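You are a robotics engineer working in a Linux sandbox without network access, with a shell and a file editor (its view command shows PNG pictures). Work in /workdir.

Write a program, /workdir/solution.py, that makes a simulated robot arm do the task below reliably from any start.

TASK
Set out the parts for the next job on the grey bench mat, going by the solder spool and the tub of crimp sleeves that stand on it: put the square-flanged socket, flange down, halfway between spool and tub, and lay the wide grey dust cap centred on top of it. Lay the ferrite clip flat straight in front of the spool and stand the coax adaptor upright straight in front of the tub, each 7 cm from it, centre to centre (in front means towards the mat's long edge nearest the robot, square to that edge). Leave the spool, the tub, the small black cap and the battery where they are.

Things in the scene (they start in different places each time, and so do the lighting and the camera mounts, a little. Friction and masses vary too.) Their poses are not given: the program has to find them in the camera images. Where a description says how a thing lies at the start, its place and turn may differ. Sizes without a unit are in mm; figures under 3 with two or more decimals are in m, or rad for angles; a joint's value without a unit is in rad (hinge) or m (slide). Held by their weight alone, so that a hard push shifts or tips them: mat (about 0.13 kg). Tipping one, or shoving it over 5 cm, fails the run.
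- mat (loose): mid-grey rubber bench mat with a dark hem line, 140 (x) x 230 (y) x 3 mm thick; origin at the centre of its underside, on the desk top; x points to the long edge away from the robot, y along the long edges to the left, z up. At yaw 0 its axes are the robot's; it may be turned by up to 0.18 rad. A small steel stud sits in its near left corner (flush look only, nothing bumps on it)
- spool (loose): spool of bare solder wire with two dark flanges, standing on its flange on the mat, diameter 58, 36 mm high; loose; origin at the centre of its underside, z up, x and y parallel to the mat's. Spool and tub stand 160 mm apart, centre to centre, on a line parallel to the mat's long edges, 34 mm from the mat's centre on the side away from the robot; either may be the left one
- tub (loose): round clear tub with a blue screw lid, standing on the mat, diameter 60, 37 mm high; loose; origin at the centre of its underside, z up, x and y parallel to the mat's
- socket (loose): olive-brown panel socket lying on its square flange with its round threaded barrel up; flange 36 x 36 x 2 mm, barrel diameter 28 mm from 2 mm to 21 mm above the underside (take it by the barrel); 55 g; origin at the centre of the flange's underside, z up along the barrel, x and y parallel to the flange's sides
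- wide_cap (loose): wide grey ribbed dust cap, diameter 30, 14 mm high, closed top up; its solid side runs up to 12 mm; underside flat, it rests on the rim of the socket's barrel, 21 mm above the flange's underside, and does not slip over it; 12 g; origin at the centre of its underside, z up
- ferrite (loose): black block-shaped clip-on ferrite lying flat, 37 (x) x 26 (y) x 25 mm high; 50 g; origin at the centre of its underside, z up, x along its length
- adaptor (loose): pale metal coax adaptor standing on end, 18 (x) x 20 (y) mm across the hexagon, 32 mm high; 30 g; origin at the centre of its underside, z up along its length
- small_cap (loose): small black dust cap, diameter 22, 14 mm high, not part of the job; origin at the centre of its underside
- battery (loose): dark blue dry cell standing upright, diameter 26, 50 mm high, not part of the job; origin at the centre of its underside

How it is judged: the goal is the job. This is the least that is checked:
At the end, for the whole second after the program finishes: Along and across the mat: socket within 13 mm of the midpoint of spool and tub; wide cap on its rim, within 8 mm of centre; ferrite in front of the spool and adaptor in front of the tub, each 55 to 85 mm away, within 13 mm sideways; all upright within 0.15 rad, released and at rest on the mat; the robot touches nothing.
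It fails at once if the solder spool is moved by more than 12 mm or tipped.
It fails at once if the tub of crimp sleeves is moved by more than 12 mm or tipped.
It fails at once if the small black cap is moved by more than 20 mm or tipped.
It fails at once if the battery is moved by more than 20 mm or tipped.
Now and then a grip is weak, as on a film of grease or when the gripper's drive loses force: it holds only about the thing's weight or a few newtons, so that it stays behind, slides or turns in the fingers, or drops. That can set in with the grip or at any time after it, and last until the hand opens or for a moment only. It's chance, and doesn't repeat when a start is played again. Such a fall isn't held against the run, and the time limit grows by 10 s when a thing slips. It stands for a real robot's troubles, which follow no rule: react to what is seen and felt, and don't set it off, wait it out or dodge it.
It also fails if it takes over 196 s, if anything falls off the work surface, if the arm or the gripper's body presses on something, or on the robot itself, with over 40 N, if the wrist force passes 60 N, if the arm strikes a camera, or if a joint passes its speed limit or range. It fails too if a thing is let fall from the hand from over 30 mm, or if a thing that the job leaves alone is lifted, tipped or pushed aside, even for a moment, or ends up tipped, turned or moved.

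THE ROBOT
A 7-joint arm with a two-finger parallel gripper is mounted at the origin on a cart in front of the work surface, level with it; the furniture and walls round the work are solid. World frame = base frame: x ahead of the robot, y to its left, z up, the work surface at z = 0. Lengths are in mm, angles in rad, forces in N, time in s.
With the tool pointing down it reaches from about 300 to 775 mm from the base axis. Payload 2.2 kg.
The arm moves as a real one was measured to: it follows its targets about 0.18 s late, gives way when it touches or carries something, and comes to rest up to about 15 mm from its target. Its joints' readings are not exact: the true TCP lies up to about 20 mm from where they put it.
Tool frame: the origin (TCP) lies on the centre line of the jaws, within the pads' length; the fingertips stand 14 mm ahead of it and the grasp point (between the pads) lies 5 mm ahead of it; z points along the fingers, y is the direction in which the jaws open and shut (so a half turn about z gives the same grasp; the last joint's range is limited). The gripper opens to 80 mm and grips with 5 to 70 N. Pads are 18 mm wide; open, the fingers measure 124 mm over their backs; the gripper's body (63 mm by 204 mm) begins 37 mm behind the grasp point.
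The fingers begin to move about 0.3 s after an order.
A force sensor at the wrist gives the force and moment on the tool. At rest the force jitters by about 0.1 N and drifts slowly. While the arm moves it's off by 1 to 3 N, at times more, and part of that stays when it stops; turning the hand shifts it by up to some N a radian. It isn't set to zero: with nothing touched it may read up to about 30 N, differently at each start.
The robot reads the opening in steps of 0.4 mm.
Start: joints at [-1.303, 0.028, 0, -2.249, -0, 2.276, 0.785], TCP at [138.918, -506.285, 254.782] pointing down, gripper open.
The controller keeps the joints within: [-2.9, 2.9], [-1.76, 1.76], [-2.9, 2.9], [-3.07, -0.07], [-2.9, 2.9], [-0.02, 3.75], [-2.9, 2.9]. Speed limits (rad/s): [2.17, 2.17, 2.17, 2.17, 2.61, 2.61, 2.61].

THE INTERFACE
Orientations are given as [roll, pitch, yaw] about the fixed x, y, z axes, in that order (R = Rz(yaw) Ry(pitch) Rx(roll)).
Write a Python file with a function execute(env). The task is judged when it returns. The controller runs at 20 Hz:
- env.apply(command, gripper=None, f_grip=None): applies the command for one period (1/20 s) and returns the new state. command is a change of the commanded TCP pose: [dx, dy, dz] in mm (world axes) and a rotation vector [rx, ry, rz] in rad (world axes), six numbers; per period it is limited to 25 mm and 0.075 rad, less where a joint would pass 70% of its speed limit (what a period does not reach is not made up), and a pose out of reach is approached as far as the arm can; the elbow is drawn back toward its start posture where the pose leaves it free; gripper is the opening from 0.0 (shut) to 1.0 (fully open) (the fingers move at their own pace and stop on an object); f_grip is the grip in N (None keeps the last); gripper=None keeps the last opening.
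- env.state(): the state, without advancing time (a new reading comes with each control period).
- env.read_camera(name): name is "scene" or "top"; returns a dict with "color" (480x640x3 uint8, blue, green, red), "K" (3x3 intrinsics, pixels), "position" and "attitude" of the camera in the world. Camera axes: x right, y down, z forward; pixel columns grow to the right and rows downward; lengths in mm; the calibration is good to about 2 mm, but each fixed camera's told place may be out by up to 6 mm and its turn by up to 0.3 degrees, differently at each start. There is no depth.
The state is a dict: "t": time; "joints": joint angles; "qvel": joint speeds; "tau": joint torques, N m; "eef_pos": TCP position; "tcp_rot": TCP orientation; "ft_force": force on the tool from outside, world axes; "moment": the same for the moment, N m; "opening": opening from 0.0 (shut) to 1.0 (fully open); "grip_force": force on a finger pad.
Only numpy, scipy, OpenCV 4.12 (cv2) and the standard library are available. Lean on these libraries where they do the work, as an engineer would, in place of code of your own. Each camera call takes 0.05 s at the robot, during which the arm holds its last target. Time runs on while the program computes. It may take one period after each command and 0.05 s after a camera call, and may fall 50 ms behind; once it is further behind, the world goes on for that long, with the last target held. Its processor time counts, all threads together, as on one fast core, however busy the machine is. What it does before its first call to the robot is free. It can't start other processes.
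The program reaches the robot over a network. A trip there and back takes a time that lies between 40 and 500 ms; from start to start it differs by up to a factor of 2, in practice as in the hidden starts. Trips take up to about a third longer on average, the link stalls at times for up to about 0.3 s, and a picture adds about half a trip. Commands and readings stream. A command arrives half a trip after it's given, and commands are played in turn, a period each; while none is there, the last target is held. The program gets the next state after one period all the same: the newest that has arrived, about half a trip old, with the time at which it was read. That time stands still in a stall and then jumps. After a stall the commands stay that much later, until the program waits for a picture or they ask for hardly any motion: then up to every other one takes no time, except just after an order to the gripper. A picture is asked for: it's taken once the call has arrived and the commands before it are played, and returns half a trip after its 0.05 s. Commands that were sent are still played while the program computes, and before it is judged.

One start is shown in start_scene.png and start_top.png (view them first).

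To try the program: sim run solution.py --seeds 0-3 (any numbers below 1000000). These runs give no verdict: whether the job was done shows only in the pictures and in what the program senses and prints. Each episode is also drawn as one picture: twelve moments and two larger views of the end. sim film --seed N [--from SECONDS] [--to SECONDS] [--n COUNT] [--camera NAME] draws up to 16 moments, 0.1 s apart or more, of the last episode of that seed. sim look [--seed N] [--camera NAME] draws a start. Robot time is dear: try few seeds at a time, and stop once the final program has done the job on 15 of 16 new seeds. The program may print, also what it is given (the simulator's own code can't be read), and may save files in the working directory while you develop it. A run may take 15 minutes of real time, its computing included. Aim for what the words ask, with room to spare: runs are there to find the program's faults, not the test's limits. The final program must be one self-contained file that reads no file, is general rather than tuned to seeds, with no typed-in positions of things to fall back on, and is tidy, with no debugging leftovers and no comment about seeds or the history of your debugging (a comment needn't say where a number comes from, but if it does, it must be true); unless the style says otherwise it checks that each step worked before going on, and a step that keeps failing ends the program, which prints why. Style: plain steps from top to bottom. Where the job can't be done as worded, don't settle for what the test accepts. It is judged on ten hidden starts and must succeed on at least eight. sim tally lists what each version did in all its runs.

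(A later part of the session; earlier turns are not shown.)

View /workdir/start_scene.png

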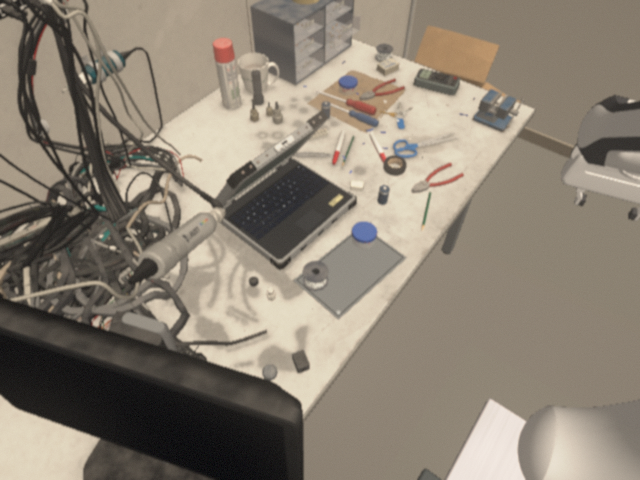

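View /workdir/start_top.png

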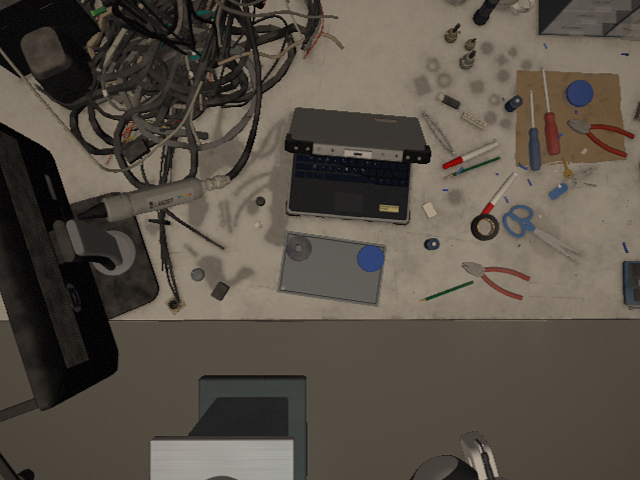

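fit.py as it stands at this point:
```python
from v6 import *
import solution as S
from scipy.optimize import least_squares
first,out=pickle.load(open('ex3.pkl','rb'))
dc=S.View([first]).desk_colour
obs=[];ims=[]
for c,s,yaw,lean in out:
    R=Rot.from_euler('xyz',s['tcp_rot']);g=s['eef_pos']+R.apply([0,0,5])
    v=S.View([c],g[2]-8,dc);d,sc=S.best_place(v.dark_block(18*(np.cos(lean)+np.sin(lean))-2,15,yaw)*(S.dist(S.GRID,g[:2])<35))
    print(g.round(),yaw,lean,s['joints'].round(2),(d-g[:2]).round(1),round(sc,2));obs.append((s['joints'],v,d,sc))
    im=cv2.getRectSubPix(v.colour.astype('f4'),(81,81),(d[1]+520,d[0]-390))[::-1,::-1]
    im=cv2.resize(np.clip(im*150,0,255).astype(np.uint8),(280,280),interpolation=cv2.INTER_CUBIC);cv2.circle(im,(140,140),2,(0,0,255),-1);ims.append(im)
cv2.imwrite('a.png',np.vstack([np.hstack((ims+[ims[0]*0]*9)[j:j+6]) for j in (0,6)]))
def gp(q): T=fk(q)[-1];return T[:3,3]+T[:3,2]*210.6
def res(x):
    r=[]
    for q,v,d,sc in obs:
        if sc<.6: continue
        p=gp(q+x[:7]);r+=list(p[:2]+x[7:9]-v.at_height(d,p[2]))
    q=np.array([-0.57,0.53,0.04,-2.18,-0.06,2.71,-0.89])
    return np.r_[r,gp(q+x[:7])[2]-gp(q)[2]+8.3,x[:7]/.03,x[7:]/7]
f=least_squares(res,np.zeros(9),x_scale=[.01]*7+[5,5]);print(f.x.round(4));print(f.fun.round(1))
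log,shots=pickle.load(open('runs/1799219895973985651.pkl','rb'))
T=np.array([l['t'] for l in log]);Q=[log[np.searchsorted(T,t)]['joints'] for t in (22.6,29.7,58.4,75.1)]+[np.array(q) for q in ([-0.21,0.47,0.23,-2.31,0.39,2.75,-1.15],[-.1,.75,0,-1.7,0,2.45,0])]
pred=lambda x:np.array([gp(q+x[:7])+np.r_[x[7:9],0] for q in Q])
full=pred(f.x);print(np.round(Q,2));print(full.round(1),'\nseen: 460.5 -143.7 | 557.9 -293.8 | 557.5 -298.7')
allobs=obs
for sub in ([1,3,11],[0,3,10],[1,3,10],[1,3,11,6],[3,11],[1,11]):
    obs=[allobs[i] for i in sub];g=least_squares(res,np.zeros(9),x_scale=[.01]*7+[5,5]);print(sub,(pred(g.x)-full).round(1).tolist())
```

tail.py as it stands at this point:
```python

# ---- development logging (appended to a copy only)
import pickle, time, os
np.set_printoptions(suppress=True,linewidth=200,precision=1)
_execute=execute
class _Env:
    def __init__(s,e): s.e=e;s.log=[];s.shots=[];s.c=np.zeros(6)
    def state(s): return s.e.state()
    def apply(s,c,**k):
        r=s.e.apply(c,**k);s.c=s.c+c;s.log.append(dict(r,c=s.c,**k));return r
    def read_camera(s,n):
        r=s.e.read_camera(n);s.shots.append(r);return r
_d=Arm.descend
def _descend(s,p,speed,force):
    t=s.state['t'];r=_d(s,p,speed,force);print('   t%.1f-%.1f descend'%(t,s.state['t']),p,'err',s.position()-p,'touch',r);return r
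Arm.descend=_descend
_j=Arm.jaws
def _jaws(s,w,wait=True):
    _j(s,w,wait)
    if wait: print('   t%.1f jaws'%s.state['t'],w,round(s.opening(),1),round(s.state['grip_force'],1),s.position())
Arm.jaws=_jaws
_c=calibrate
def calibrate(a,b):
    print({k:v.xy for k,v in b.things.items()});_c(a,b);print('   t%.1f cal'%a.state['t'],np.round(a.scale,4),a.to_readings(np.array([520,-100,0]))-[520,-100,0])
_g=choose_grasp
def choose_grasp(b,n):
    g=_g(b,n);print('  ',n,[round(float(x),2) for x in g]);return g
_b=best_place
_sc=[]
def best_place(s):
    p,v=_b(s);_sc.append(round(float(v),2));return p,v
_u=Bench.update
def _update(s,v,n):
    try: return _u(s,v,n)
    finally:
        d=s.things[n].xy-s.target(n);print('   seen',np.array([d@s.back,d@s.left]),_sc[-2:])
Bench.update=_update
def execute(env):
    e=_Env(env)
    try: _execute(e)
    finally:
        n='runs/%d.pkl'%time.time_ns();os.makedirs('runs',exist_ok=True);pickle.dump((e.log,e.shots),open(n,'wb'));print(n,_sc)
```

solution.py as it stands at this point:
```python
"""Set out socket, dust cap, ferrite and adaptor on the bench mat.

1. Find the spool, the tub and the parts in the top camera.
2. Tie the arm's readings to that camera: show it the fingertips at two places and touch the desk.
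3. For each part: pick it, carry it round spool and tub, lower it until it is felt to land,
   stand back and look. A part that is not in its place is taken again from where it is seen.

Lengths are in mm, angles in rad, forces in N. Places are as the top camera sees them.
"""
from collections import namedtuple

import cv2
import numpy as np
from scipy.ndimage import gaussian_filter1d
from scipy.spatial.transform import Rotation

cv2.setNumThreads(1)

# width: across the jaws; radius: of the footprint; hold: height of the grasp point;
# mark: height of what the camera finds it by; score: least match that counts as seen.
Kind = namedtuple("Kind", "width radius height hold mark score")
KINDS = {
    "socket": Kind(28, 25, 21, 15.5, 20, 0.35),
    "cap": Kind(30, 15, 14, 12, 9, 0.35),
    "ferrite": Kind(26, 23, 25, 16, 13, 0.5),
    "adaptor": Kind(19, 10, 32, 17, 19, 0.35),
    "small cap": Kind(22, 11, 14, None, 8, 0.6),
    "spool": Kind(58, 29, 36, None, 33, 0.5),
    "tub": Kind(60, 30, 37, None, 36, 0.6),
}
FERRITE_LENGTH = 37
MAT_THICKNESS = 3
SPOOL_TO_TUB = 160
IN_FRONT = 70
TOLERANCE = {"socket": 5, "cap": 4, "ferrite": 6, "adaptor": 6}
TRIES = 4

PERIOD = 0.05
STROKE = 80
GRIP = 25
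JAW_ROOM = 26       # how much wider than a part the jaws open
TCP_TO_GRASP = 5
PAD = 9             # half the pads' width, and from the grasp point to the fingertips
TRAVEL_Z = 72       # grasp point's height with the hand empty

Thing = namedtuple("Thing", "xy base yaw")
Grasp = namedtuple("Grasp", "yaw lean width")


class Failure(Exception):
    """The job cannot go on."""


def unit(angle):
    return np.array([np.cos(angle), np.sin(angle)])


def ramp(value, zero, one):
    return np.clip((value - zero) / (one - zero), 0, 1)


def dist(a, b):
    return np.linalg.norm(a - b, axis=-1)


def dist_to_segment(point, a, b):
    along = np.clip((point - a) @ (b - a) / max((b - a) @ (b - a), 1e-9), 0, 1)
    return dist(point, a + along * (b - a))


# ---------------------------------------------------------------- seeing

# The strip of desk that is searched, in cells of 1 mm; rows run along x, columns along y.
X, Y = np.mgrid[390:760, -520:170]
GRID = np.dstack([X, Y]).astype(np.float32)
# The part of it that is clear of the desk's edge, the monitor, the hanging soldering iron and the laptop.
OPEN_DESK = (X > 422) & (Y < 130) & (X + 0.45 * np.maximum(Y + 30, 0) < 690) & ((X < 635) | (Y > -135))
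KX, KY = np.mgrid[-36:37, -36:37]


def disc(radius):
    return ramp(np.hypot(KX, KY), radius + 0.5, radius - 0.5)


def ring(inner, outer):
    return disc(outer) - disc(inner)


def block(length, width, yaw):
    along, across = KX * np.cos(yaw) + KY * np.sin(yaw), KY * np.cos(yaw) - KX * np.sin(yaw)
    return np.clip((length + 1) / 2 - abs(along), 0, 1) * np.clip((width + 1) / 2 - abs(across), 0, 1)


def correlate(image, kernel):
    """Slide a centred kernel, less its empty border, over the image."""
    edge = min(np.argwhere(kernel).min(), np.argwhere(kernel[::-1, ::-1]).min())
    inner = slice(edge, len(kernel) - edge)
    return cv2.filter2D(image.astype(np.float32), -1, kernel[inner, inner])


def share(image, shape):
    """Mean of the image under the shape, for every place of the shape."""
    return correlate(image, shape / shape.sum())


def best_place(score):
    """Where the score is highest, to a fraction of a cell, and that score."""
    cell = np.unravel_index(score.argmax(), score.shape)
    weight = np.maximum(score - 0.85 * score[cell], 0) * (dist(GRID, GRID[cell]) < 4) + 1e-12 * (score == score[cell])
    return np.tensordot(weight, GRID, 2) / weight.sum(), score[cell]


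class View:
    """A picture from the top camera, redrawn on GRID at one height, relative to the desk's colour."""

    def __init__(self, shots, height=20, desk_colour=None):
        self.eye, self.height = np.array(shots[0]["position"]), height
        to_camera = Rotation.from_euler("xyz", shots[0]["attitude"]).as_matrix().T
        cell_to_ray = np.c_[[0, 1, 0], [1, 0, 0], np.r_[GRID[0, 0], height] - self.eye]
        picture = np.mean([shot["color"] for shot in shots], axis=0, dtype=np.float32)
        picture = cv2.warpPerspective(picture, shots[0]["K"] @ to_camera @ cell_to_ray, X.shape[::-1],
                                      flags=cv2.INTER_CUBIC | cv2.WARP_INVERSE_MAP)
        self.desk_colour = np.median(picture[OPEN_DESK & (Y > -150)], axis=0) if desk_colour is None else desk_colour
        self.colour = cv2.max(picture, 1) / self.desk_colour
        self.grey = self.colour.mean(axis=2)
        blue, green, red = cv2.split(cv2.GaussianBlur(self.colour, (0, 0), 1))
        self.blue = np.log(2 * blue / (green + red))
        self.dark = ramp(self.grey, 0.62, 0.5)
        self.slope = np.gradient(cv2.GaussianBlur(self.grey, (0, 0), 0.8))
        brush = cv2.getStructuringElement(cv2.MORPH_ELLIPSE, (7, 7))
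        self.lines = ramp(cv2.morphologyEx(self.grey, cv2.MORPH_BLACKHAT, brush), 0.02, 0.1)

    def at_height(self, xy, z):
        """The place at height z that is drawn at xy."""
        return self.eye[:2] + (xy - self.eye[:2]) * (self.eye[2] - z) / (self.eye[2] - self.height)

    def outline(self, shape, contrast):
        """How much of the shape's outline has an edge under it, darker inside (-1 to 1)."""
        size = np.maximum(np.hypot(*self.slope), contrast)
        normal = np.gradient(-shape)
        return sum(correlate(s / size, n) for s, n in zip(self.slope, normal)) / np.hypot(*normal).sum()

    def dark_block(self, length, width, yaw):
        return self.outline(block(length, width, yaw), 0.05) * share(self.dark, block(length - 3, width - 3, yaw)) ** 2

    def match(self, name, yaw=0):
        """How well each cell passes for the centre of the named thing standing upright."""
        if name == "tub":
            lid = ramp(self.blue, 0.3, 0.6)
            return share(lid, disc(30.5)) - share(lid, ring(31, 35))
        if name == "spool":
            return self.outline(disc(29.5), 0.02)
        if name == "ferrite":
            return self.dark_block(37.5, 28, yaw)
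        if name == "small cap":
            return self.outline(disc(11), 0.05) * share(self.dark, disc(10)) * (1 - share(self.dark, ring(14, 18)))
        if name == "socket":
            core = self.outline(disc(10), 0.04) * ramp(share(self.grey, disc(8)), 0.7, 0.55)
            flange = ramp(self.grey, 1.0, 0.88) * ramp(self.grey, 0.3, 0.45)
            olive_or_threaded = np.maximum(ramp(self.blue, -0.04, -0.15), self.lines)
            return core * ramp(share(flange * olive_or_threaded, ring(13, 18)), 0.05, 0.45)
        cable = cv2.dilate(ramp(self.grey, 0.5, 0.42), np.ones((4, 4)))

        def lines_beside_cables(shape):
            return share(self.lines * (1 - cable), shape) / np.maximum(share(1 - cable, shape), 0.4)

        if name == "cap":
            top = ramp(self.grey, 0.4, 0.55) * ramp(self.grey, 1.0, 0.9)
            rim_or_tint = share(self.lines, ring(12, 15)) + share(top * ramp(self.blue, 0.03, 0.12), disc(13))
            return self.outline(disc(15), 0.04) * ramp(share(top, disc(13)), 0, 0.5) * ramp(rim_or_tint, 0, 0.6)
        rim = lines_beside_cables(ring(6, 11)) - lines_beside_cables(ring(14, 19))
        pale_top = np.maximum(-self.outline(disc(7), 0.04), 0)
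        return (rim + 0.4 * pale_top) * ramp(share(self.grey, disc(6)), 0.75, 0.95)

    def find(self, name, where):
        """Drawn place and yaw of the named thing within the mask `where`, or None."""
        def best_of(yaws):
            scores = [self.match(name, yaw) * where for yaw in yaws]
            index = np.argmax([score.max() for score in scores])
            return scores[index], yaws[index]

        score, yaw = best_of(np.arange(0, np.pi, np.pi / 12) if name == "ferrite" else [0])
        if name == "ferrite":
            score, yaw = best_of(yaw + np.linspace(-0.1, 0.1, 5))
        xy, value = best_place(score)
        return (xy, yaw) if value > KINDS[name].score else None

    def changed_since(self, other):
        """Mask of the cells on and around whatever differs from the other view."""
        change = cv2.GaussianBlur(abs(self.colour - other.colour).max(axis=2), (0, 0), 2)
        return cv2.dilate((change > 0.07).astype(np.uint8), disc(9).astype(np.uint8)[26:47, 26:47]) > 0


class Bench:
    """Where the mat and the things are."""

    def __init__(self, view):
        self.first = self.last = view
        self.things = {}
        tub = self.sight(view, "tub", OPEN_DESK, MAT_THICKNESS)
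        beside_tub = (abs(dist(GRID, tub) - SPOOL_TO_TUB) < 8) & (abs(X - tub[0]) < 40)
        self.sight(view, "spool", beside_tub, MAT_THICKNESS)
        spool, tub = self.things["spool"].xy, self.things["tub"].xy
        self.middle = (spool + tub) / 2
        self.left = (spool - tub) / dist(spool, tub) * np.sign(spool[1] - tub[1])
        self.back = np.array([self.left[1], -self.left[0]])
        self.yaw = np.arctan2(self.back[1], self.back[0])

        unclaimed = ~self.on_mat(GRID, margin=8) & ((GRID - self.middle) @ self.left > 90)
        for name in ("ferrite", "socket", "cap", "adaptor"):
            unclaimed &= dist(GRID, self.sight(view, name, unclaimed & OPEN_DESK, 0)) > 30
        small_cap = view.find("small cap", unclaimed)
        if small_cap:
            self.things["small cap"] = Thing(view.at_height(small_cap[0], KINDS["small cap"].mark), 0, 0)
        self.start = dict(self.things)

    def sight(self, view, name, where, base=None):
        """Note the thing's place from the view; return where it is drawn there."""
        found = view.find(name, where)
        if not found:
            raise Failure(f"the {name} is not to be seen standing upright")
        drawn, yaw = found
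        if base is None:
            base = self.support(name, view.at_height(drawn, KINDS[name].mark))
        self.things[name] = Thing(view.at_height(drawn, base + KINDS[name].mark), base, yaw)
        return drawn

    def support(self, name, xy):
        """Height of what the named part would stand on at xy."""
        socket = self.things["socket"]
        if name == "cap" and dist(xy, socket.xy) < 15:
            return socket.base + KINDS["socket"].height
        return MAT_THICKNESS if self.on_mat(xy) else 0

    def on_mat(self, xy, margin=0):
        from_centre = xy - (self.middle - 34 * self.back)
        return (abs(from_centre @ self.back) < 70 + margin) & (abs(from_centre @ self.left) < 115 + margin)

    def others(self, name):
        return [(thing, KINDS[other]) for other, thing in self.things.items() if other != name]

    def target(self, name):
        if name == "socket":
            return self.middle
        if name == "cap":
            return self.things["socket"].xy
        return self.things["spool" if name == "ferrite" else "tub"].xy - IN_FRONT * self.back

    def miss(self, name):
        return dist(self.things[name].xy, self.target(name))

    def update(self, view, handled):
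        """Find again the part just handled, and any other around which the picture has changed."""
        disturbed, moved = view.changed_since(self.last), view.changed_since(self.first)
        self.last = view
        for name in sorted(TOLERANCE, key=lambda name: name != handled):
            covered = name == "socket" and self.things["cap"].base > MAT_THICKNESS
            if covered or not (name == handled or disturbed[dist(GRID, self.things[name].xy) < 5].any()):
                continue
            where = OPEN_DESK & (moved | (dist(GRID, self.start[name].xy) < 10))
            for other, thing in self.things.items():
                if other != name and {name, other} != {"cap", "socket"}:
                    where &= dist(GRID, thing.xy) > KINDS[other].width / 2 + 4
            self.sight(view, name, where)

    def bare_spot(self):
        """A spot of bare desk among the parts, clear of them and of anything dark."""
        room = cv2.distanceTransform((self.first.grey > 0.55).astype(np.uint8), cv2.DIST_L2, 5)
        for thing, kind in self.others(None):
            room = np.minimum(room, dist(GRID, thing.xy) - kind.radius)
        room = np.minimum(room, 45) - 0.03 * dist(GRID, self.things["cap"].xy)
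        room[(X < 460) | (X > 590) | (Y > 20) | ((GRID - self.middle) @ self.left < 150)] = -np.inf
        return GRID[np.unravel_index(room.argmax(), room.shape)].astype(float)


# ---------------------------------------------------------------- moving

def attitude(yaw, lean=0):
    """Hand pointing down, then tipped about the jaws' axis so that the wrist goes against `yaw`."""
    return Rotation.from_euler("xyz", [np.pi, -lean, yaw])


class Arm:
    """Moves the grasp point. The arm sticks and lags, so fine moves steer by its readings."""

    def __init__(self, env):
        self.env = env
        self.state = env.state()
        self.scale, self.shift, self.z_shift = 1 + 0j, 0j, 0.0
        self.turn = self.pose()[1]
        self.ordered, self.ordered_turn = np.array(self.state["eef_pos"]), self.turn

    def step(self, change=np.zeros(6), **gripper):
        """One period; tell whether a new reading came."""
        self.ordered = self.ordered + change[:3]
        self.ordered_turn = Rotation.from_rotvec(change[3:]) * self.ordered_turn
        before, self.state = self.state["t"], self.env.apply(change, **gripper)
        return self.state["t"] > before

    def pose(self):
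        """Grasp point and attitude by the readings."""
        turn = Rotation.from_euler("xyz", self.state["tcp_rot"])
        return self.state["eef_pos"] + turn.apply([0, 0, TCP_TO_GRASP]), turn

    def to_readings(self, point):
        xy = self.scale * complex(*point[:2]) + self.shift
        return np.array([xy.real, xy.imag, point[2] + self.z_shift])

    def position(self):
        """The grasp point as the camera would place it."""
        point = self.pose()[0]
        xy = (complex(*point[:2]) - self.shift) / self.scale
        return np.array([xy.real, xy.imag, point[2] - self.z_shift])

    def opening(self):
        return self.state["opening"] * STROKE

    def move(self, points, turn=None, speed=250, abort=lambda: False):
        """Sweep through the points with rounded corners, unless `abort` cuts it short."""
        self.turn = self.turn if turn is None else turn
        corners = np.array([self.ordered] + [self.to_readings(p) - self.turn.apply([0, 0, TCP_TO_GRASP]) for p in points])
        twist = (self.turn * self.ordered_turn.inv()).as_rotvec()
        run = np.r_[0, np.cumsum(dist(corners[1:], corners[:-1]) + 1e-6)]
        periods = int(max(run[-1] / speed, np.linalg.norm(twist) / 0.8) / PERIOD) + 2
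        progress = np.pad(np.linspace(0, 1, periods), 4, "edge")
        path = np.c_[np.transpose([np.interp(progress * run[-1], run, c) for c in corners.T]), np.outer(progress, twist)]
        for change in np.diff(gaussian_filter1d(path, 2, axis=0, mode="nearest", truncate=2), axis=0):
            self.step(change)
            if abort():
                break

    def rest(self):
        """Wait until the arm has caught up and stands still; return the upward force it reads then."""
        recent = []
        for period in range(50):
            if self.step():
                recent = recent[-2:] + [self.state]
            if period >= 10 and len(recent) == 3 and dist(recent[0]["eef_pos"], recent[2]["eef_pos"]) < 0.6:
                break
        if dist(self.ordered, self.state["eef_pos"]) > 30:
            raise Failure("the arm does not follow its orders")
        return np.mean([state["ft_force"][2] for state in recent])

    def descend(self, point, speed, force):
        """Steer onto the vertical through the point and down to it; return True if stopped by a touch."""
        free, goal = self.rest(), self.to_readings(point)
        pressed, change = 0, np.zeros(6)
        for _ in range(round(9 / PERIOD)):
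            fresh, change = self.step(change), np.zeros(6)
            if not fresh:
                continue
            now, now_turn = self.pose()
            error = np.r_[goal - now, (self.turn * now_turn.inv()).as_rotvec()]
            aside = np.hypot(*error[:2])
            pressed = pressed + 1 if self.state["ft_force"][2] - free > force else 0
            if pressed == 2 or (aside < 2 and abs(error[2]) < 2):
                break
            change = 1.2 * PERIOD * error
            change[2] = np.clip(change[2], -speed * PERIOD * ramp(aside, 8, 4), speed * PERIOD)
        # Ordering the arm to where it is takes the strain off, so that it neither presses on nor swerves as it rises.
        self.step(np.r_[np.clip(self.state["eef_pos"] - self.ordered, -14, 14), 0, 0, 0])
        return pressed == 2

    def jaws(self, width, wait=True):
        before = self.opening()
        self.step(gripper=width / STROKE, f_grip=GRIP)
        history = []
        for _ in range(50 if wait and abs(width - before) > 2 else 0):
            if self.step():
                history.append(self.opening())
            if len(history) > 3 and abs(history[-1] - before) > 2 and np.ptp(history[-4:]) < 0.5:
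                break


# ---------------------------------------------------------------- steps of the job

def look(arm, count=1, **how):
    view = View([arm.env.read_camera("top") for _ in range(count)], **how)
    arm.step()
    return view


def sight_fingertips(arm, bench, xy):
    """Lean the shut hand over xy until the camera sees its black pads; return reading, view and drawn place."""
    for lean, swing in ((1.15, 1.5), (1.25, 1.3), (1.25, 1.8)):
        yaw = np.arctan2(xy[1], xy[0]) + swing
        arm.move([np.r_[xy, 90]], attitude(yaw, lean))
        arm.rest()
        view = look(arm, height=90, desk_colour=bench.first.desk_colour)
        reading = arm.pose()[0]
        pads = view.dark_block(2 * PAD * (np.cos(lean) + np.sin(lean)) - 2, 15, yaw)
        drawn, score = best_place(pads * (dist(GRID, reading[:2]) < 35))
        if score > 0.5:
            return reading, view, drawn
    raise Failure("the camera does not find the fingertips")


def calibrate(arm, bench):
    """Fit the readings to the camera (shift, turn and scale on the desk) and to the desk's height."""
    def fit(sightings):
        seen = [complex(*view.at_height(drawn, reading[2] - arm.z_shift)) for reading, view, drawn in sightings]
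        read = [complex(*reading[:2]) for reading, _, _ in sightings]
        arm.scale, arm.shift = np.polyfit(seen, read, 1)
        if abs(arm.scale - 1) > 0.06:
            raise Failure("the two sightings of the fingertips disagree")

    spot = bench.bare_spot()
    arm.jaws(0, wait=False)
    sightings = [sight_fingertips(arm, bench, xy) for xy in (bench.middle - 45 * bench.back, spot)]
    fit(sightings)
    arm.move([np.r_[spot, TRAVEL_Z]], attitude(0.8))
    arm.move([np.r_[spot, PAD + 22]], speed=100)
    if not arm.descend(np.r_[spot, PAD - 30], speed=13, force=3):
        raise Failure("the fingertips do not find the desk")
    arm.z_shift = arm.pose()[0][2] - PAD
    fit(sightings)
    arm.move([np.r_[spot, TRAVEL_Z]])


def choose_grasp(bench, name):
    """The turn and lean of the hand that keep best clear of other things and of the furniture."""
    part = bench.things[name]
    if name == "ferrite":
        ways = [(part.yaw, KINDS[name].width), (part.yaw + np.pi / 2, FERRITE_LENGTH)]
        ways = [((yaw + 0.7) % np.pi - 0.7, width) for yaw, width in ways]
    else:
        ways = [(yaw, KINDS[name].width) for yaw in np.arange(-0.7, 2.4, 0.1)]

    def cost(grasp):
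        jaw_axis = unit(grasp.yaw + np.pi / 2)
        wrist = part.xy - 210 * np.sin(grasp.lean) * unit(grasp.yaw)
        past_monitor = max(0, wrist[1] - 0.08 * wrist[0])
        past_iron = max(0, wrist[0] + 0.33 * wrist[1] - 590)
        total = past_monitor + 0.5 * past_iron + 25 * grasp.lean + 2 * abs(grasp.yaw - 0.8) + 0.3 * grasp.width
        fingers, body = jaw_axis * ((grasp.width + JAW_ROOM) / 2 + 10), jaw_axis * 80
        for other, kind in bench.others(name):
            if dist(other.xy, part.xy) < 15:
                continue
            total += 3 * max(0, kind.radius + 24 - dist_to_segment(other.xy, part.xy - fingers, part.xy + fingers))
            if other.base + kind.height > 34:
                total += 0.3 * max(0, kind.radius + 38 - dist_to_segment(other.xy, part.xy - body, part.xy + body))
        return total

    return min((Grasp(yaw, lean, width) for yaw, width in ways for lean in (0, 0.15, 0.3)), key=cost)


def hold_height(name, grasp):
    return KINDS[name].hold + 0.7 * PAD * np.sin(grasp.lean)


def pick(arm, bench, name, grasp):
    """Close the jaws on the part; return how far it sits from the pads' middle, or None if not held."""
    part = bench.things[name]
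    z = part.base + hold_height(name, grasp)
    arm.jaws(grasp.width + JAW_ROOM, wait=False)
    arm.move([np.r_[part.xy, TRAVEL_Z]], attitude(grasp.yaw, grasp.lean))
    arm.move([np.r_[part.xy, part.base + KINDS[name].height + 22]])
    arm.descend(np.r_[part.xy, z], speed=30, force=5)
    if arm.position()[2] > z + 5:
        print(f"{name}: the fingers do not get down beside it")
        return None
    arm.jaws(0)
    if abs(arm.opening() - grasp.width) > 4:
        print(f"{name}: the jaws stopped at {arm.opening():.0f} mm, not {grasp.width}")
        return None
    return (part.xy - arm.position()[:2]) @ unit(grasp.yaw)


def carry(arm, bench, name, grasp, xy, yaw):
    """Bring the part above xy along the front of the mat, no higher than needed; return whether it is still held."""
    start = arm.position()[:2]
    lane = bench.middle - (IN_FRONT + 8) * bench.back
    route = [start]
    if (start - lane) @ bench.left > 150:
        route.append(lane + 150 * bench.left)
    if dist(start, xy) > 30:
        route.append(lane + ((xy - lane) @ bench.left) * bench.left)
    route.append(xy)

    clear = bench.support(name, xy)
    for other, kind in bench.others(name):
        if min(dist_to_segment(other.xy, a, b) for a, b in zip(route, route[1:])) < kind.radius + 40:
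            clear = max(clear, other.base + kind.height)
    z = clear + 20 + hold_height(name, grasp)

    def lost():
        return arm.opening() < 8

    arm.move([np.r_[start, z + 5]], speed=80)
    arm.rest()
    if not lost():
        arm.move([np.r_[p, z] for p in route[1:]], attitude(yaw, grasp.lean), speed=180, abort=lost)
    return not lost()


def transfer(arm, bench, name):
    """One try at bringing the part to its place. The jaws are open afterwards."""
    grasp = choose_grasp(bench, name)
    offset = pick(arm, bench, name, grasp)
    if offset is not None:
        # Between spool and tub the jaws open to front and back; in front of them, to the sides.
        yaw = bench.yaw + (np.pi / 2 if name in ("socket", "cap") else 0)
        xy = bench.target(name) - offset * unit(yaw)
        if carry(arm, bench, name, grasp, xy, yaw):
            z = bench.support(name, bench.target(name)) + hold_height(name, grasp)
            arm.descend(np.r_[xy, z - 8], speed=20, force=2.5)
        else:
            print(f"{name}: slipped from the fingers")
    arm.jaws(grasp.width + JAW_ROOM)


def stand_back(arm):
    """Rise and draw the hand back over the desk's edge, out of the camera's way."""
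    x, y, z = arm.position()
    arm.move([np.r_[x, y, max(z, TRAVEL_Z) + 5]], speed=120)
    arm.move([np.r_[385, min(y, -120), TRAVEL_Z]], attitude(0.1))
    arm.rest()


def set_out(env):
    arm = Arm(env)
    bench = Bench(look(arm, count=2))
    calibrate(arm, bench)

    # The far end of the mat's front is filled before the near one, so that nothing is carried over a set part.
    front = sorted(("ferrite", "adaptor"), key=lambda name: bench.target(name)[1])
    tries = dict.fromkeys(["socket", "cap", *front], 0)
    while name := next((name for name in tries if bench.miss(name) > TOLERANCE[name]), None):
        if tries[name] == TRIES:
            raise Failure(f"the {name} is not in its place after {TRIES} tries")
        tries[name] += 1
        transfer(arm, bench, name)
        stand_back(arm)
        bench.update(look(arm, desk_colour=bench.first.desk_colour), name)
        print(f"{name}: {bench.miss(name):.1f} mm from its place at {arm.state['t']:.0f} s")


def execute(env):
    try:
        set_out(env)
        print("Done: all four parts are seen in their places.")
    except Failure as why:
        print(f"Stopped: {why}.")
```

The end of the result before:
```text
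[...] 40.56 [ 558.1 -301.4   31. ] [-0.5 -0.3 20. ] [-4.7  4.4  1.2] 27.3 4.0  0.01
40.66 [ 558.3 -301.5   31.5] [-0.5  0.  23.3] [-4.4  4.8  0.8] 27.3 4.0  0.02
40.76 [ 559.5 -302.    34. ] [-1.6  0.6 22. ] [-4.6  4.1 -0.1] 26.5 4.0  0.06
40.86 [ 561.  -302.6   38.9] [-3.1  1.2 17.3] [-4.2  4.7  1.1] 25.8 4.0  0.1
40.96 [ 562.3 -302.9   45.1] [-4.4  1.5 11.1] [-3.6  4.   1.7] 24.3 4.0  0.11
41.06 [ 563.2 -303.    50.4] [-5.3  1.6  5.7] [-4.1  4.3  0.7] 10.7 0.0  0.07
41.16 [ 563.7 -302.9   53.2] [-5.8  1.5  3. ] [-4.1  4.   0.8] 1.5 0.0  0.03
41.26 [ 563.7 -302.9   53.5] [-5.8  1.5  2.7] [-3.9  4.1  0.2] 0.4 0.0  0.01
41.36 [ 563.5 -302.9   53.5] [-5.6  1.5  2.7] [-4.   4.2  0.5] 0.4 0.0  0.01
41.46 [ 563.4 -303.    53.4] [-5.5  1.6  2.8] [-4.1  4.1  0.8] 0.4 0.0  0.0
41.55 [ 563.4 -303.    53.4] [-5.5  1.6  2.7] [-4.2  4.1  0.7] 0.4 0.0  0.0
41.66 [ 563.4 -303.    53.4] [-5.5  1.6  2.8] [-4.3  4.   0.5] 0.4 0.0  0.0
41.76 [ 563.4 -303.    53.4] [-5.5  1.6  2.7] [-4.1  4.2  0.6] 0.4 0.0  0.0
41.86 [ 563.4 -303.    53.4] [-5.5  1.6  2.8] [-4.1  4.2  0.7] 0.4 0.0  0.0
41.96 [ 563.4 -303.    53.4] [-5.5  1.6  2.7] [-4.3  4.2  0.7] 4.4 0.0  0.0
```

```bash
cd /workdir; python3 - <<'E'
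s=open('solution.py').read()
def rep(a,b):
    global s
    assert s.count(a)==1,a
    s=s.replace(a,b)
def between(a,b,new):
    global s
    i=s.index(a);j=s.index(b,i);s=s[:i]+new+s[j:]
rep("from scipy.spatial","from scipy.optimize import least_squares\nfrom scipy.spatial")
rep("2. Tie the arm's readings to that camera: show it the fingertips at two places and touch the desk.","2. Fit the errors of the joint readings: show that camera the fingertips in three postures and touch the desk.")
rep("TRAVEL_Z = 72 ","TRAVEL_Z = 72 ")
rep("\nThing = namedtuple",'''DRAG = 8            # going down, friction holds the hand about this far above and inside its target
# The arm's links as modified Denavit-Hartenberg rows: a, d, alpha in quarter turns.
LINKS = [(0, 333, 0), (0, 0, -1), (0, 316, 1), (82.5, 0, 1), (-82.5, 384, -1), (0, 0, 1), (88, 0, 1)]

Thing = namedtuple''')
between("class Arm:","    def jaws(",'''def wrist_frame(joints):
    frame = np.eye(4)
    for (a, d, quarters), angle in zip(LINKS, joints):
        (c, s), (ca, sa) = unit(angle), unit(quarters * np.pi / 2)
        frame = frame @ [[c, -s, 0, a], [s * ca, c * ca, -sa, -d * sa], [s * sa, c * sa, ca, d * ca], [0, 0, 0, 1]]
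    return frame


class Arm:
    """Moves the grasp point. The arm sticks and lags, so fine moves steer by its corrected readings."""

    def __init__(self, env):
        self.env = env
        self.state = env.state()
        self.turn = Rotation.from_euler("xyz", self.state["tcp_rot"])
        self.ordered, self.ordered_turn = np.array(self.state["eef_pos"]), self.turn
        hand = np.eye(4)
        hand[:3, :3], hand[:3, 3] = self.turn.as_matrix(), self.ordered + self.turn.apply([0, 0, TCP_TO_GRASP])
        self.wrist_to_grasp = np.linalg.solve(wrist_frame(self.state["joints"]), hand)
        self.errors = np.zeros(9)   # of the seven joint readings, and of the camera's place in x and y
        self.evidence = []

    def frame(self, joints, errors):
        frame = wrist_frame(joints + errors[:7]) @ self.wrist_to_grasp
        frame[:2, 3] += errors[7:]
        return frame

    def position(self):
        return self.frame(self.state["joints"], self.errors)[:3, 3]

    def opening(self):
        return self.state["opening"] * STROKE

    def learn(self, joints, point, normals):
        """At these joint readings the grasp point lay on the given planes through `point`: refit the errors."""
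        self.evidence.append((joints, point, np.array(normals)))
        spread = np.r_[[0.02] * 7, 8, 8]

        def misfit(errors):
            return np.concatenate([n @ (self.frame(q, errors)[:3, 3] - p) for q, p, n in self.evidence] + [errors / spread])

        fit = least_squares(misfit, self.errors, x_scale=spread, max_nfev=4)
        if abs(fit.fun).max() > 4:
            raise Failure("the camera and the joint readings cannot be brought to agree")
        self.errors = fit.x

    def step(self, change=np.zeros(6), **gripper):
        """One period; tell whether a new reading came."""
        self.ordered = self.ordered + change[:3]
        self.ordered_turn = Rotation.from_rotvec(change[3:]) * self.ordered_turn
        before, self.state = self.state["t"], self.env.apply(change, **gripper)
        return self.state["t"] > before

    def move(self, points, turn=None, speed=250, abort=lambda: False):
        """Sweep through the points with rounded corners, unless `abort` cuts it short."""
        self.turn = self.turn if turn is None else turn
        misreading = self.position() - self.frame(self.state["joints"], np.zeros(9))[:3, 3]
        corners = np.vstack([self.ordered, np.array(points) - misreading - self.turn.apply([0, 0, TCP_TO_GRASP])])
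        twist = (self.turn * self.ordered_turn.inv()).as_rotvec()
        run = np.r_[0, np.cumsum(dist(corners[1:], corners[:-1]) + 1e-6)]
        periods = int(max(run[-1] / speed, np.linalg.norm(twist) / 0.8) / PERIOD) + 2
        progress = np.pad(np.linspace(0, 1, periods), 4, "edge")
        path = np.c_[np.transpose([np.interp(progress * run[-1], run, c) for c in corners.T]), np.outer(progress, twist)]
        for change in np.diff(gaussian_filter1d(path, 2, axis=0, mode="nearest", truncate=2), axis=0):
            self.step(change)
            if abort():
                break

    def rest(self):
        """Wait until the arm has caught up and stands still; return the upward force it reads then."""
        recent = []
        for period in range(50):
            if self.step():
                recent = recent[-2:] + [self.state]
            if period >= 10 and len(recent) == 3 and dist(recent[0]["eef_pos"], recent[2]["eef_pos"]) < 0.6:
                break
        if dist(self.ordered, self.state["eef_pos"]) > 35:
            raise Failure("the arm does not follow its orders")
        return np.mean([state["ft_force"][2] for state in recent])

    def descend(self, xy, start, end, speed, force):
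        """Drop to height `start` over xy, then steer down to height `end`; return True if stopped by a touch."""
        self.move([np.r_[xy * (1 + DRAG / np.hypot(*xy)), start - DRAG]], speed=80)
        free, pressed, change = self.rest(), 0, np.zeros(6)
        for _ in range(round(9 / PERIOD)):
            fresh, change = self.step(change), np.zeros(6)
            if not fresh:
                continue
            now = self.frame(self.state["joints"], self.errors)
            error = np.r_[np.r_[xy, end] - now[:3, 3], (self.turn * Rotation.from_matrix(now[:3, :3].T)).as_rotvec()]
            aside, above = np.hypot(*error[:2]), -error[2]
            pressed = pressed + 1 if self.state["ft_force"][2] - free > force else 0
            if pressed == 2 or (aside < 3 and above < 1.5):
                break
            # Go slowly while off to the side, and once the target leads by enough to get there.
            under_way = self.state["eef_pos"][2] - self.ordered[2] - DRAG
            rate = 0 if above < 1.5 else 4 + speed * ramp(aside, 5, 2.5) * (above - under_way > 2)
            change = 1.2 * PERIOD * error
            change[2] = -rate * PERIOD
        # Ordering the arm to where it is takes the strain off, so that it neither presses on nor swerves as it rises.
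        self.step(np.r_[np.clip(self.state["eef_pos"] - self.ordered, -14, 14), 0, 0, 0])
        return pressed == 2

''')
between("def sight_fingertips","def choose_grasp",'''def sight_fingertips(arm, bench, xy, lean):
    """Lean the shut hand sideways over xy, so that the camera sees its black pads, and learn from where they are."""
    for swing, more in ((1.55, 1), (1.35, 1.1), (1.8, 1.1)):
        yaw = np.arctan2(xy[1], xy[0]) + swing
        arm.move([np.r_[xy, 90]], attitude(yaw, lean * more))
        arm.rest()
        view = look(arm, height=90, desk_colour=bench.first.desk_colour)
        drawn, score = best_place(view.dark_block(22, 15, yaw) * (dist(GRID, arm.position()[:2]) < 35))
        if score > 0.7:
            ray = np.r_[drawn, view.height] - view.eye
            arm.learn(arm.state["joints"], view.eye, np.c_[np.eye(2), -ray[:2] / ray[2]])
            return
    raise Failure("the camera does not find the fingertips")


def calibrate(arm, bench):
    over_mat, spot = bench.middle - 50 * bench.back, bench.bare_spot()
    arm.jaws(0, wait=False)
    sight_fingertips(arm, bench, over_mat, -0.8)
    sight_fingertips(arm, bench, over_mat, 0.85)
    sight_fingertips(arm, bench, spot, 1.1)
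    arm.move([np.r_[spot, TRAVEL_Z]], attitude(0.8))
    if not arm.descend(spot, PAD + 28, PAD - 30, speed=9, force=3):
        raise Failure("the fingertips do not find the desk")
    arm.learn(arm.state["joints"], np.array([0, 0, PAD]), [[0, 0, 1]])
    arm.move([np.r_[spot, TRAVEL_Z]])


''')
between("def pick(","def stand_back",'''def pick(arm, bench, name, grasp):
    """Close the jaws on the part; return whether they hold something of its width."""
    part = bench.things[name]
    z = part.base + hold_height(name, grasp)
    arm.jaws(grasp.width + JAW_ROOM, wait=False)
    arm.move([np.r_[part.xy, TRAVEL_Z]], attitude(grasp.yaw, grasp.lean))
    arm.descend(part.xy, part.base + KINDS[name].height + 20, z, speed=22, force=5)
    if arm.position()[2] > z + 5:
        print(f"{name}: the fingers do not get down beside it")
        return False
    arm.jaws(0)
    if abs(arm.opening() - grasp.width) > 4:
        print(f"{name}: the jaws stopped at {arm.opening():.0f} mm, not {grasp.width}")
        return False
    return True


def plan_route(bench, name, start, end):
    """A way along the front of the mat, and the height of the tallest thing the part must pass over on it."""
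    lane = bench.middle - (IN_FRONT + 8) * bench.back
    route = [start]
    if (start - lane) @ bench.left > 150:
        route.append(lane + 150 * bench.left)
    elif dist(start, end) > 30 and (start - lane) @ bench.back > 30:
        route.append(lane + ((start - lane) @ bench.left) * bench.left)
    if dist(start, end) > 30:
        route.append(lane + ((end - lane) @ bench.left) * bench.left)
    route.append(end)
    tallest = bench.support(name, end)
    for other, kind in bench.others(name):
        if min(dist_to_segment(other.xy, a, b) for a, b in zip(route, route[1:])) < kind.radius + 40:
            tallest = max(tallest, other.base + kind.height)
    return route[1:], tallest


def carry_and_set_down(arm, bench, name, grasp):
    """Bring the held part to its place and lower it there; return the hand's yaw, or None if it did not get there."""
    def empty():
        return arm.opening() < 8

    def weak():
        return arm.state["grip_force"] < GRIP / 2

    def set_down(xy, z):
        arm.descend(xy, min(z + 16, arm.position()[2]), z - 7, speed=14, force=2.5)

    *start, start_z = arm.position()
    off_middle = (bench.things[name].xy - start) @ unit(grasp.yaw)
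    # Between spool and tub the jaws open to front and back; in front of them, to the sides.
    yaw = bench.yaw + (np.pi / 2 if name in ("socket", "cap") else 0)
    end = bench.target(name) - off_middle * unit(yaw)
    route, tallest = plan_route(bench, name, np.array(start), end)
    hold = start_z - bench.things[name].base
    carry_z = tallest + 22 + hold

    arm.move([np.r_[start, carry_z + 3]], speed=80, abort=weak)
    arm.rest()
    if weak():
        print(f"{name}: the grip gave way on lifting")
        if not empty():
            set_down(np.array(start), start_z)
        return None
    arm.move([np.r_[xy, carry_z] for xy in route], attitude(yaw, grasp.lean), speed=180, abort=empty)
    if not empty():
        set_down(end, bench.support(name, end) + hold)
    if empty():
        print(f"{name}: dropped on the way")
        return None
    return yaw


''')
between("        transfer(arm, bench, name)","def execute",'''        grasp = choose_grasp(bench, name)
        yaw = carry_and_set_down(arm, bench, name, grasp) if pick(arm, bench, name, grasp) else None
        release = arm.jaws(grasp.width + JAW_ROOM)
        stand_back(arm)
        bench.update(look(arm, desk_colour=bench.first.desk_colour), name)
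        print(f"{name}: {bench.miss(name):.1f} mm from its place at {arm.state['t']:.0f} s")
        if yaw is not None:
            learn_from_placing(arm, release, bench.things[name].xy, yaw)


''')
rep("def set_out(env):",'''def learn_from_placing(arm, joints, xy, yaw):
    """The jaws centre what they hold, so a part that stayed where it was let go shows where their middle was."""
    jaw_axis, part = np.r_[unit(yaw + np.pi / 2), 0], np.r_[xy, 0]
    if dist(arm.frame(joints, arm.errors)[:2, 3], xy) < 6:
        arm.learn(joints, part, [jaw_axis])


def set_out(env):''')
between("    def jaws(","\n\n# ---------------------------------------------------------------- steps",'''    def jaws(self, width, wait=True):
        """Order an opening and wait for the fingers to stop; return the joint readings from when they set off."""
        before, joints = self.opening(), self.state["joints"]
        self.step(gripper=width / STROKE, f_grip=GRIP)
        history = []
        for _ in range(50 if wait and abs(width - before) > 2 else 0):
            if self.step():
                history.append(self.opening())
            if abs(self.opening() - before) < 2:
                joints = self.state["joints"]
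            elif len(history) > 3 and np.ptp(history[-4:]) < 0.5:
                break
        return joints
''')
open('solution.py','w').write(s)
s=open('tail.py').read()
between("def _descend","_g=choose_grasp",'''def _descend(s,xy,a,b,speed,force):
    t=s.state['t'];r=_d(s,xy,a,b,speed,force);print('   t%.1f-%.1f descend'%(t,s.state['t']),np.r_[xy,b],'err',s.position()-np.r_[xy,b],'touch',r);return r
Arm.descend=_descend
_j=Arm.jaws
def _jaws(s,w,wait=True):
    r=_j(s,w,wait)
    if wait: print('   t%.1f jaws'%s.state['t'],w,round(s.opening(),1),round(s.state['grip_force'],1),s.frame(r,s.errors)[:3,3])
    return r
Arm.jaws=_jaws
_c=calibrate
def calibrate(a,b):
    _c(a,b);print('   t%.1f cal'%a.state['t'],a.errors[:7]*1000,a.errors[7:])
''')
open('tail.py','w').write(s)
E
cat solution.py tail.py > dev.py; mkdir -p old; mv runs/* old; sim run dev.py --seeds 5-7
```

```text
seed 5: ran (140.91 s, 1.72 s of it while the program computed)
  peaks (forces smoothed over 0.04 s; joint_speed as a share of its limit): {'wrist_N': 6.95, 'joint_speed': 0.56}
  printed:
       t15.4-19.6 descend [529.   4. -21.] err [ 0.8  0.1 29.3] touch True
       t20.4 cal [-4.2 10.6  6.  -9.2 17.5  3.3  0. ] [1.  4.1]
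       socket [0.8, 0.0, 28.0]
       t21.2-24.6 descend [570.1 -79.   15.5] err [ 2.1 -0.9  0.1] touch False
       t25.8 jaws 0 26.5 24.9 [572.3 -77.5  12.3]
       t29.4-32.5 descend [ 567.5 -261.2    8.3] err [ 3.2 -1.   6.9] touch True
       t33.6 jaws 54 53.8 0.0 [ 572.6 -260.7   15.3]
       seen [4.2 1.6] [0.98, 0.95]
    socket: 4.5 mm from its place at 38 s
       cap [0.8, 0.0, 30.0]
       t39.8-42.8 descend [590.3  -8.7  12. ] err [ 0.8  0.4 -0.3] touch False
       t43.9 jaws 0 27.7 25.0 [592.2  -5.5   9.5]
       t47.9-50.8 descend [ 571.8 -259.4   26.5] err [ 1.8 -0.6  6.9] touch True
       t52.0 jaws 56 56.0 0.0 [ 576.2 -258.4   33.4]
       seen [2.9 3. ] [0.95, 0.87]
    cap: 4.2 mm from its place at 56 s
       cap [1.1, 0.0, 30.0]
       t58.2-61.0 descend [ 574.6 -259.7   36. ] err [ 1.4 -0.4 -0.6] touch False
       t62.1 jaws 0 28.0 25.0 [ 578.4 -257.7   32.9]
       t64.3-67.3 descend [ 571.8 -259.8   26. ] err [ 4.8 -2.5  6.9] touch True
       t68.5 jaws 56 56.0 0.0 [ 577.8 -260.    32.9]
       seen [4.3 0.8] [0.87, 0.84]
    cap: 4.4 mm from its place at 73 s
       cap [1.1, 0.0, 30.0]
       t74.4-77.3 descend [ 575.9 -262.1   36. ] err [ 1.5 -0.4 -0.2] touch False
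       t78.4 jaws 0 28.0 25.0 [ 580.3 -260.    33.3]
       t80.6-84.3 descend [ 571.8 -259.5   26.4] err [ 2.7 -1.7  6.8] touch True
       t85.5 jaws 56 56.0 0.0 [ 575.4 -259.5   33.3]
       seen [3.7 0.7] [0.84, 0.82]
    cap: 3.7 mm from its place at 90 s
       adaptor [0.8, 0.15, 19.0]
       t91.5-94.7 descend [455.6  43.   17.9] err [-1.8 -0.  -0.5] touch False
       t95.8 jaws 0 18.4 25.0 [454.4  43.7  14.6]
       t100.3-103.4 descend [ 491.4 -337.9   10.6] err [ 2.3 -1.2  6.9] touch True
       t104.6 jaws 45 45.0 0.0 [ 495.6 -339.5   17.6]
       seen [ 7.8 -1.6] [0.82, 0.65]
    adaptor: 7.9 mm from its place at 108 s
       adaptor [0.1, 0.0, 19.0]
       t108.6-111.9 descend [ 499. -340.   20.] err [ 0.1 -0.9 -0.5] touch False
       t113.0 jaws 0 18.1 25.0 [ 500.8 -338.5   16.6]
       t115.3-118.8 descend [ 493.1 -338.     9.7] err [ 2.7 -2.   2. ] touch True
       t119.9 jaws 45 45.0 1.4 [ 496.2 -340.3   11.8]
       seen [ 3.5 -5.4] [0.55, 0.79]
    adaptor: 6.4 mm from its place at 123 s
       cap [1.0, 0.0, 30.0]
       t124.9-127.5 descend [ 574.8 -264.9   36. ] err [ 1.  -0.4 -0.7] touch False
       t128.6 jaws 0 28.4 25.0 [ 578.  -264.2   32.6]
       t130.9-134.0 descend [ 571.7 -260.4   25.7] err [ 5.3 -3.1  7. ] touch True
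       t135.2 jaws 56 56.0 0.0 [ 577.6 -262.6   32.7]
       seen [ 4.7 -2.1] [0.79, 0.8]
    cap: 5.1 mm from its place at 139 s
    Stopped: the cap is not in its place after 4 tries.
    runs/1799220401893168662.pkl [0.9, 0.93, 0.95, 0.95, 0.74, 0.72, 0.98, 0.95, 0.92, 0.98, 0.95, 0.87, 0.84, 0.82, 0.65, 0.55, 0.79, 0.8]
seed 6: ran (168.23 s, 2.29 s of it while the program computed)
  peaks (forces smoothed over 0.04 s; joint_speed as a share of its limit): {'wrist_N': 7.54, 'joint_speed': 0.6}
  printed:
       t15.5-19.7 descend [498.  20. -21.] err [ 0.9 -0.2 30.5] touch True
       t20.4 cal [ 0.  10.1  8.3 -9.9 14.4  3.3  0. ] [-1.2 -1.7]
       socket [0.5, 0.0, 28.0]
       t21.5-24.8 descend [ 460.5 -143.7   15.5] err [ 2.4 -0.6  0.2] touch False
       t25.9 jaws 0 26.9 24.9 [ 462.6 -142.    11.4]
    socket: dropped on the way
       t27.7 jaws 54 0.4 0.0 [ 466.5 -141.2   34.6]
       seen [-104.   154.7] [0.98, 0.95]
    socket: 186.4 mm from its place at 33 s
       socket [0.4, 0.0, 28.0]
       t33.6-37.0 descend [ 465.5 -142.2   15.5] err [ 0.8 -0.4 -0.2] touch False
       t38.0 jaws 0 26.9 24.9 [ 466.  -140.5   11.7]
       t41.1-43.5 descend [ 563.5 -299.8    7.7] err [0.3 0.1 7.2] touch True
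       t44.6 jaws 54 53.8 1.2 [ 566.  -299.5   14.8]
       seen [11.2  0.1] [0.95, 0.96]
    socket: 11.2 mm from its place at 49 s
       socket [1.1, 0.0, 28.0]
       t50.5-53.4 descend [ 574.6 -301.2   18.5] err [ 1.2 -0.4  0.1] touch False
       t54.5 jaws 0 26.5 24.9 [ 577.7 -299.2   16. ]
       t56.6-60.2 descend [ 563.5 -298.3    9. ] err [-0.2 -0.5  6.9] touch True
       t61.2 jaws 54 53.8 0.0 [ 563.6 -298.5   15.8]
       seen [-0.4 -0.3] [0.96, 0.95]
    socket: 0.5 mm from its place at 65 s
       cap [1.2, 0.3, 30.0]
       t67.6-70.4 descend [498.5  95.5  13.9] err [-0.8  1.4 -0.1] touch False
       t71.4 jaws 0 28.0 25.0 [497.8  99.   11.7]
       t76.1-79.0 descend [ 563.2 -297.4   29. ] err [0.3 0.2 6.5] touch True
       t80.1 jaws 56 56.0 0.0 [ 566.  -295.3   35.5]
       seen [1.8 4.6] [0.95, 0.82]
    cap: 5.0 mm from its place at 84 s
       cap [1.1, 0.0, 30.0]
       t85.9-88.5 descend [ 565.  -296.6   36. ] err [ 0.9 -0.2 -0.2] touch False
       t89.5 jaws 0 28.0 25.0 [ 568.2 -294.6   33.4]
       t91.7-94.5 descend [ 563.1 -298.6   26.5] err [ 3.4 -1.8  6.9] touch True
       t95.6 jaws 56 56.0 0.0 [ 567.9 -299.1   33.5]
       seen [3.9 1. ] [0.82, 0.77]
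    cap: 4.1 mm from its place at 100 s
       cap [1.0, 0.0, 30.0]
       t101.3-104.9 descend [ 567.  -300.2   36. ] err [ 1.6 -2.2 -0.6] touch False
       t106.1 jaws 0 28.4 25.0 [ 571.4 -299.7   32.9]
       t108.5-111.4 descend [ 563.1 -298.9   26. ] err [ 4.8 -2.7  6.9] touch True
       t112.5 jaws 56 56.0 0.0 [ 568.4 -300.9   32.9]
       seen [ 4.9 -0.9] [0.77, 0.81]
    cap: 4.9 mm from its place at 116 s
       cap [1.0, 0.0, 30.0]
       t118.2-121.1 descend [ 567.8 -302.2   36. ] err [ 1.5 -1.  -0. ] touch False
       t122.1 jaws 0 27.7 25.0 [ 571.8 -300.4   33.6]
       t124.5-128.0 descend [ 563.1 -298.1   26.8] err [ 2.1 -1.8  6.8] touch True
       t129.1 jaws 56 56.0 0.0 [ 565.8 -299.2   33.7]
       seen [ 2.1 -1.1] [0.81, 0.8]
    cap: 2.3 mm from its place at 133 s
       adaptor [0.8, 0.0, 19.0]
       t134.6-138.2 descend [ 578.1 -128.6   17. ] err [ 0.5 -0.3 -0.9] touch False
       t139.4 jaws 0 17.7 25.0 [ 579.  -125.7   13.1]
       t143.4-146.5 descend [ 492.7 -378.     9.2] err [ 3.1 -1.9  6.9] touch True
       t147.6 jaws 45 45.0 0.0 [ 497.  -379.8   16.2]
       seen [3.8 0. ] [0.8, 0.51]
    adaptor: 3.8 mm from its place at 151 s
       ferrite [0.36, 0.0, 26.0]
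       t152.8-155.8 descend [565. -13.  16.] err [ 0.3 -0.4 -0.5] touch False
       t156.8 jaws 0 25.8 24.9 [565.3 -13.7  12.4]
       t159.7-162.2 descend [ 496.6 -218.3    8.4] err [2.8 0.3 6.8] touch True
       t163.3 jaws 52 52.0 0.0 [ 500.9 -218.2   15.3]
       seen [ 5.1 -0.1] [0.51, 0.85]
    ferrite: 5.1 mm from its place at 166 s
    Done: all four parts are seen in their places.
    runs/1799220436379346618.pkl [0.91, 0.9, 0.91, 0.94, 0.76, 0.64, 0.97, 0.96, 0.94, 0.98, 0.95, 0.96, 0.95, 0.82, 0.77, 0.81, 0.8, 0.51, 0.85]
seed 7: ran (128.4 s, 2.07 s of it while the program computed)
  peaks (forces smoothed over 0.04 s; joint_speed as a share of its limit): {'wrist_N': 8.56, 'joint_speed': 0.57}
  printed:
       t15.5-19.9 descend [513. -32. -21.] err [ 0.5  0.8 28.7] touch True
       t20.6 cal [  1.1   8.4   5.5 -14.3  14.8   7.3   0. ] [-0.2 -1.6]
       socket [0.8, 0.0, 28.0]
       t21.4-24.4 descend [575.1   5.1  15.5] err [ 0.8 -0.4 -0.1] touch False
       t25.5 jaws 0 26.9 24.9 [576.4   6.8  12.2]
       t29.3-32.2 descend [ 548.  -266.7    8.2] err [ 1.  -0.6  6.9] touch True
       t33.3 jaws 54 53.8 0.0 [ 551.2 -266.9   15.1]
       seen [2.8 1.5] [0.95, 0.95]
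    socket: 3.1 mm from its place at 38 s
       cap [1.1, 0.3, 30.0]
       t39.6-46.3 descend [453.8  84.7  13.9] err [-1.6  2.1 -1.4] touch False
       t47.6 jaws 0 28.0 24.9 [453.4  85.5  13.4]
       t52.4-55.9 descend [ 550.9 -265.7   30.8] err [ 2.1 -1.6  8.9] touch True
       t57.3 jaws 56 56.0 0.0 [ 554.4 -266.8   39.5]
       seen [3.1 3. ] [0.95, 0.88]
    cap: 4.3 mm from its place at 62 s
       cap [1.1, 0.0, 30.0]
       t63.7-66.5 descend [ 554.1 -264.7   36. ] err [ 1.1 -0.6 -0.7] touch False
       t67.6 jaws 0 28.4 25.0 [ 557.2 -263.6   32.6]
       t69.3-71.6 descend [ 550.9 -265.6   25.6] err [ 3.6 -0.6  6.9] touch True
       t72.8 jaws 56 56.0 0.0 [ 557.1 -265.4   32.6]
       seen [1.5 2.2] [0.88, 0.82]
    cap: 2.6 mm from its place at 77 s
       ferrite [-0.31, 0.0, 26.0]
       t78.8-81.8 descend [469.8  20.6  16. ] err [-0.1 -1.2 -0.1] touch False
       t83.0 jaws 0 25.8 25.0 [469.2  19.5  11.8]
       t86.8-90.1 descend [ 470.4 -341.     7.8] err [ 2.4 -1.7  6.9] touch True
       t91.2 jaws 52 52.0 0.0 [ 473.9 -343.5   14.8]
       seen [ 5.4 -0.9] [0.82, 0.95]
    ferrite: 5.4 mm from its place at 94 s
       adaptor [0.8, 0.0, 19.0]
       t96.7-100.0 descend [562.9 -99.3  17. ] err [ 0.1  0.  -0.9] touch False
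       t101.1 jaws 0 18.1 25.0 [562.9 -97.5  13.1]
       t104.4-107.6 descend [ 486.8 -183.     9. ] err [ 3.7 -0.7  6.6] touch True
       t108.7 jaws 45 45.0 0.0 [ 492.1 -184.3   15.6]
       seen [ 6.3 -0.9] [0.95, 0.73]
    adaptor: 6.4 mm from its place at 112 s
       adaptor [-0.0, 0.0, 19.0]
       t112.9-116.0 descend [ 491.9 -184.4   20. ] err [ 0.6  0.6 -0.1] touch False
       t117.1 jaws 0 18.1 25.0 [ 493.  -181.6   16.2]
       t119.3-122.5 descend [ 486.7 -183.     9.3] err [ 3.  -0.9  6.9] touch True
       t123.6 jaws 45 45.0 0.0 [ 491.3 -184.6   16.2]
       seen [ 3.2 -1.9] [0.73, 0.7]
    adaptor: 3.7 mm from its place at 127 s
    Done: all four parts are seen in their places.
    runs/1799220372120641407.pkl [0.92, 0.9, 0.94, 0.79, 0.81, 0.71, 0.96, 0.95, 0.95, 0.95, 0.95, 0.88, 0.82, 0.95, 0.73, 0.7]
seed 5 drawn, picture: /workdir/pics/film_23_5.png
seed 6 drawn, picture: /workdir/pics/film_23_6.png
seed 7 drawn, picture: /workdir/pics/film_23_7.png
3 run
```

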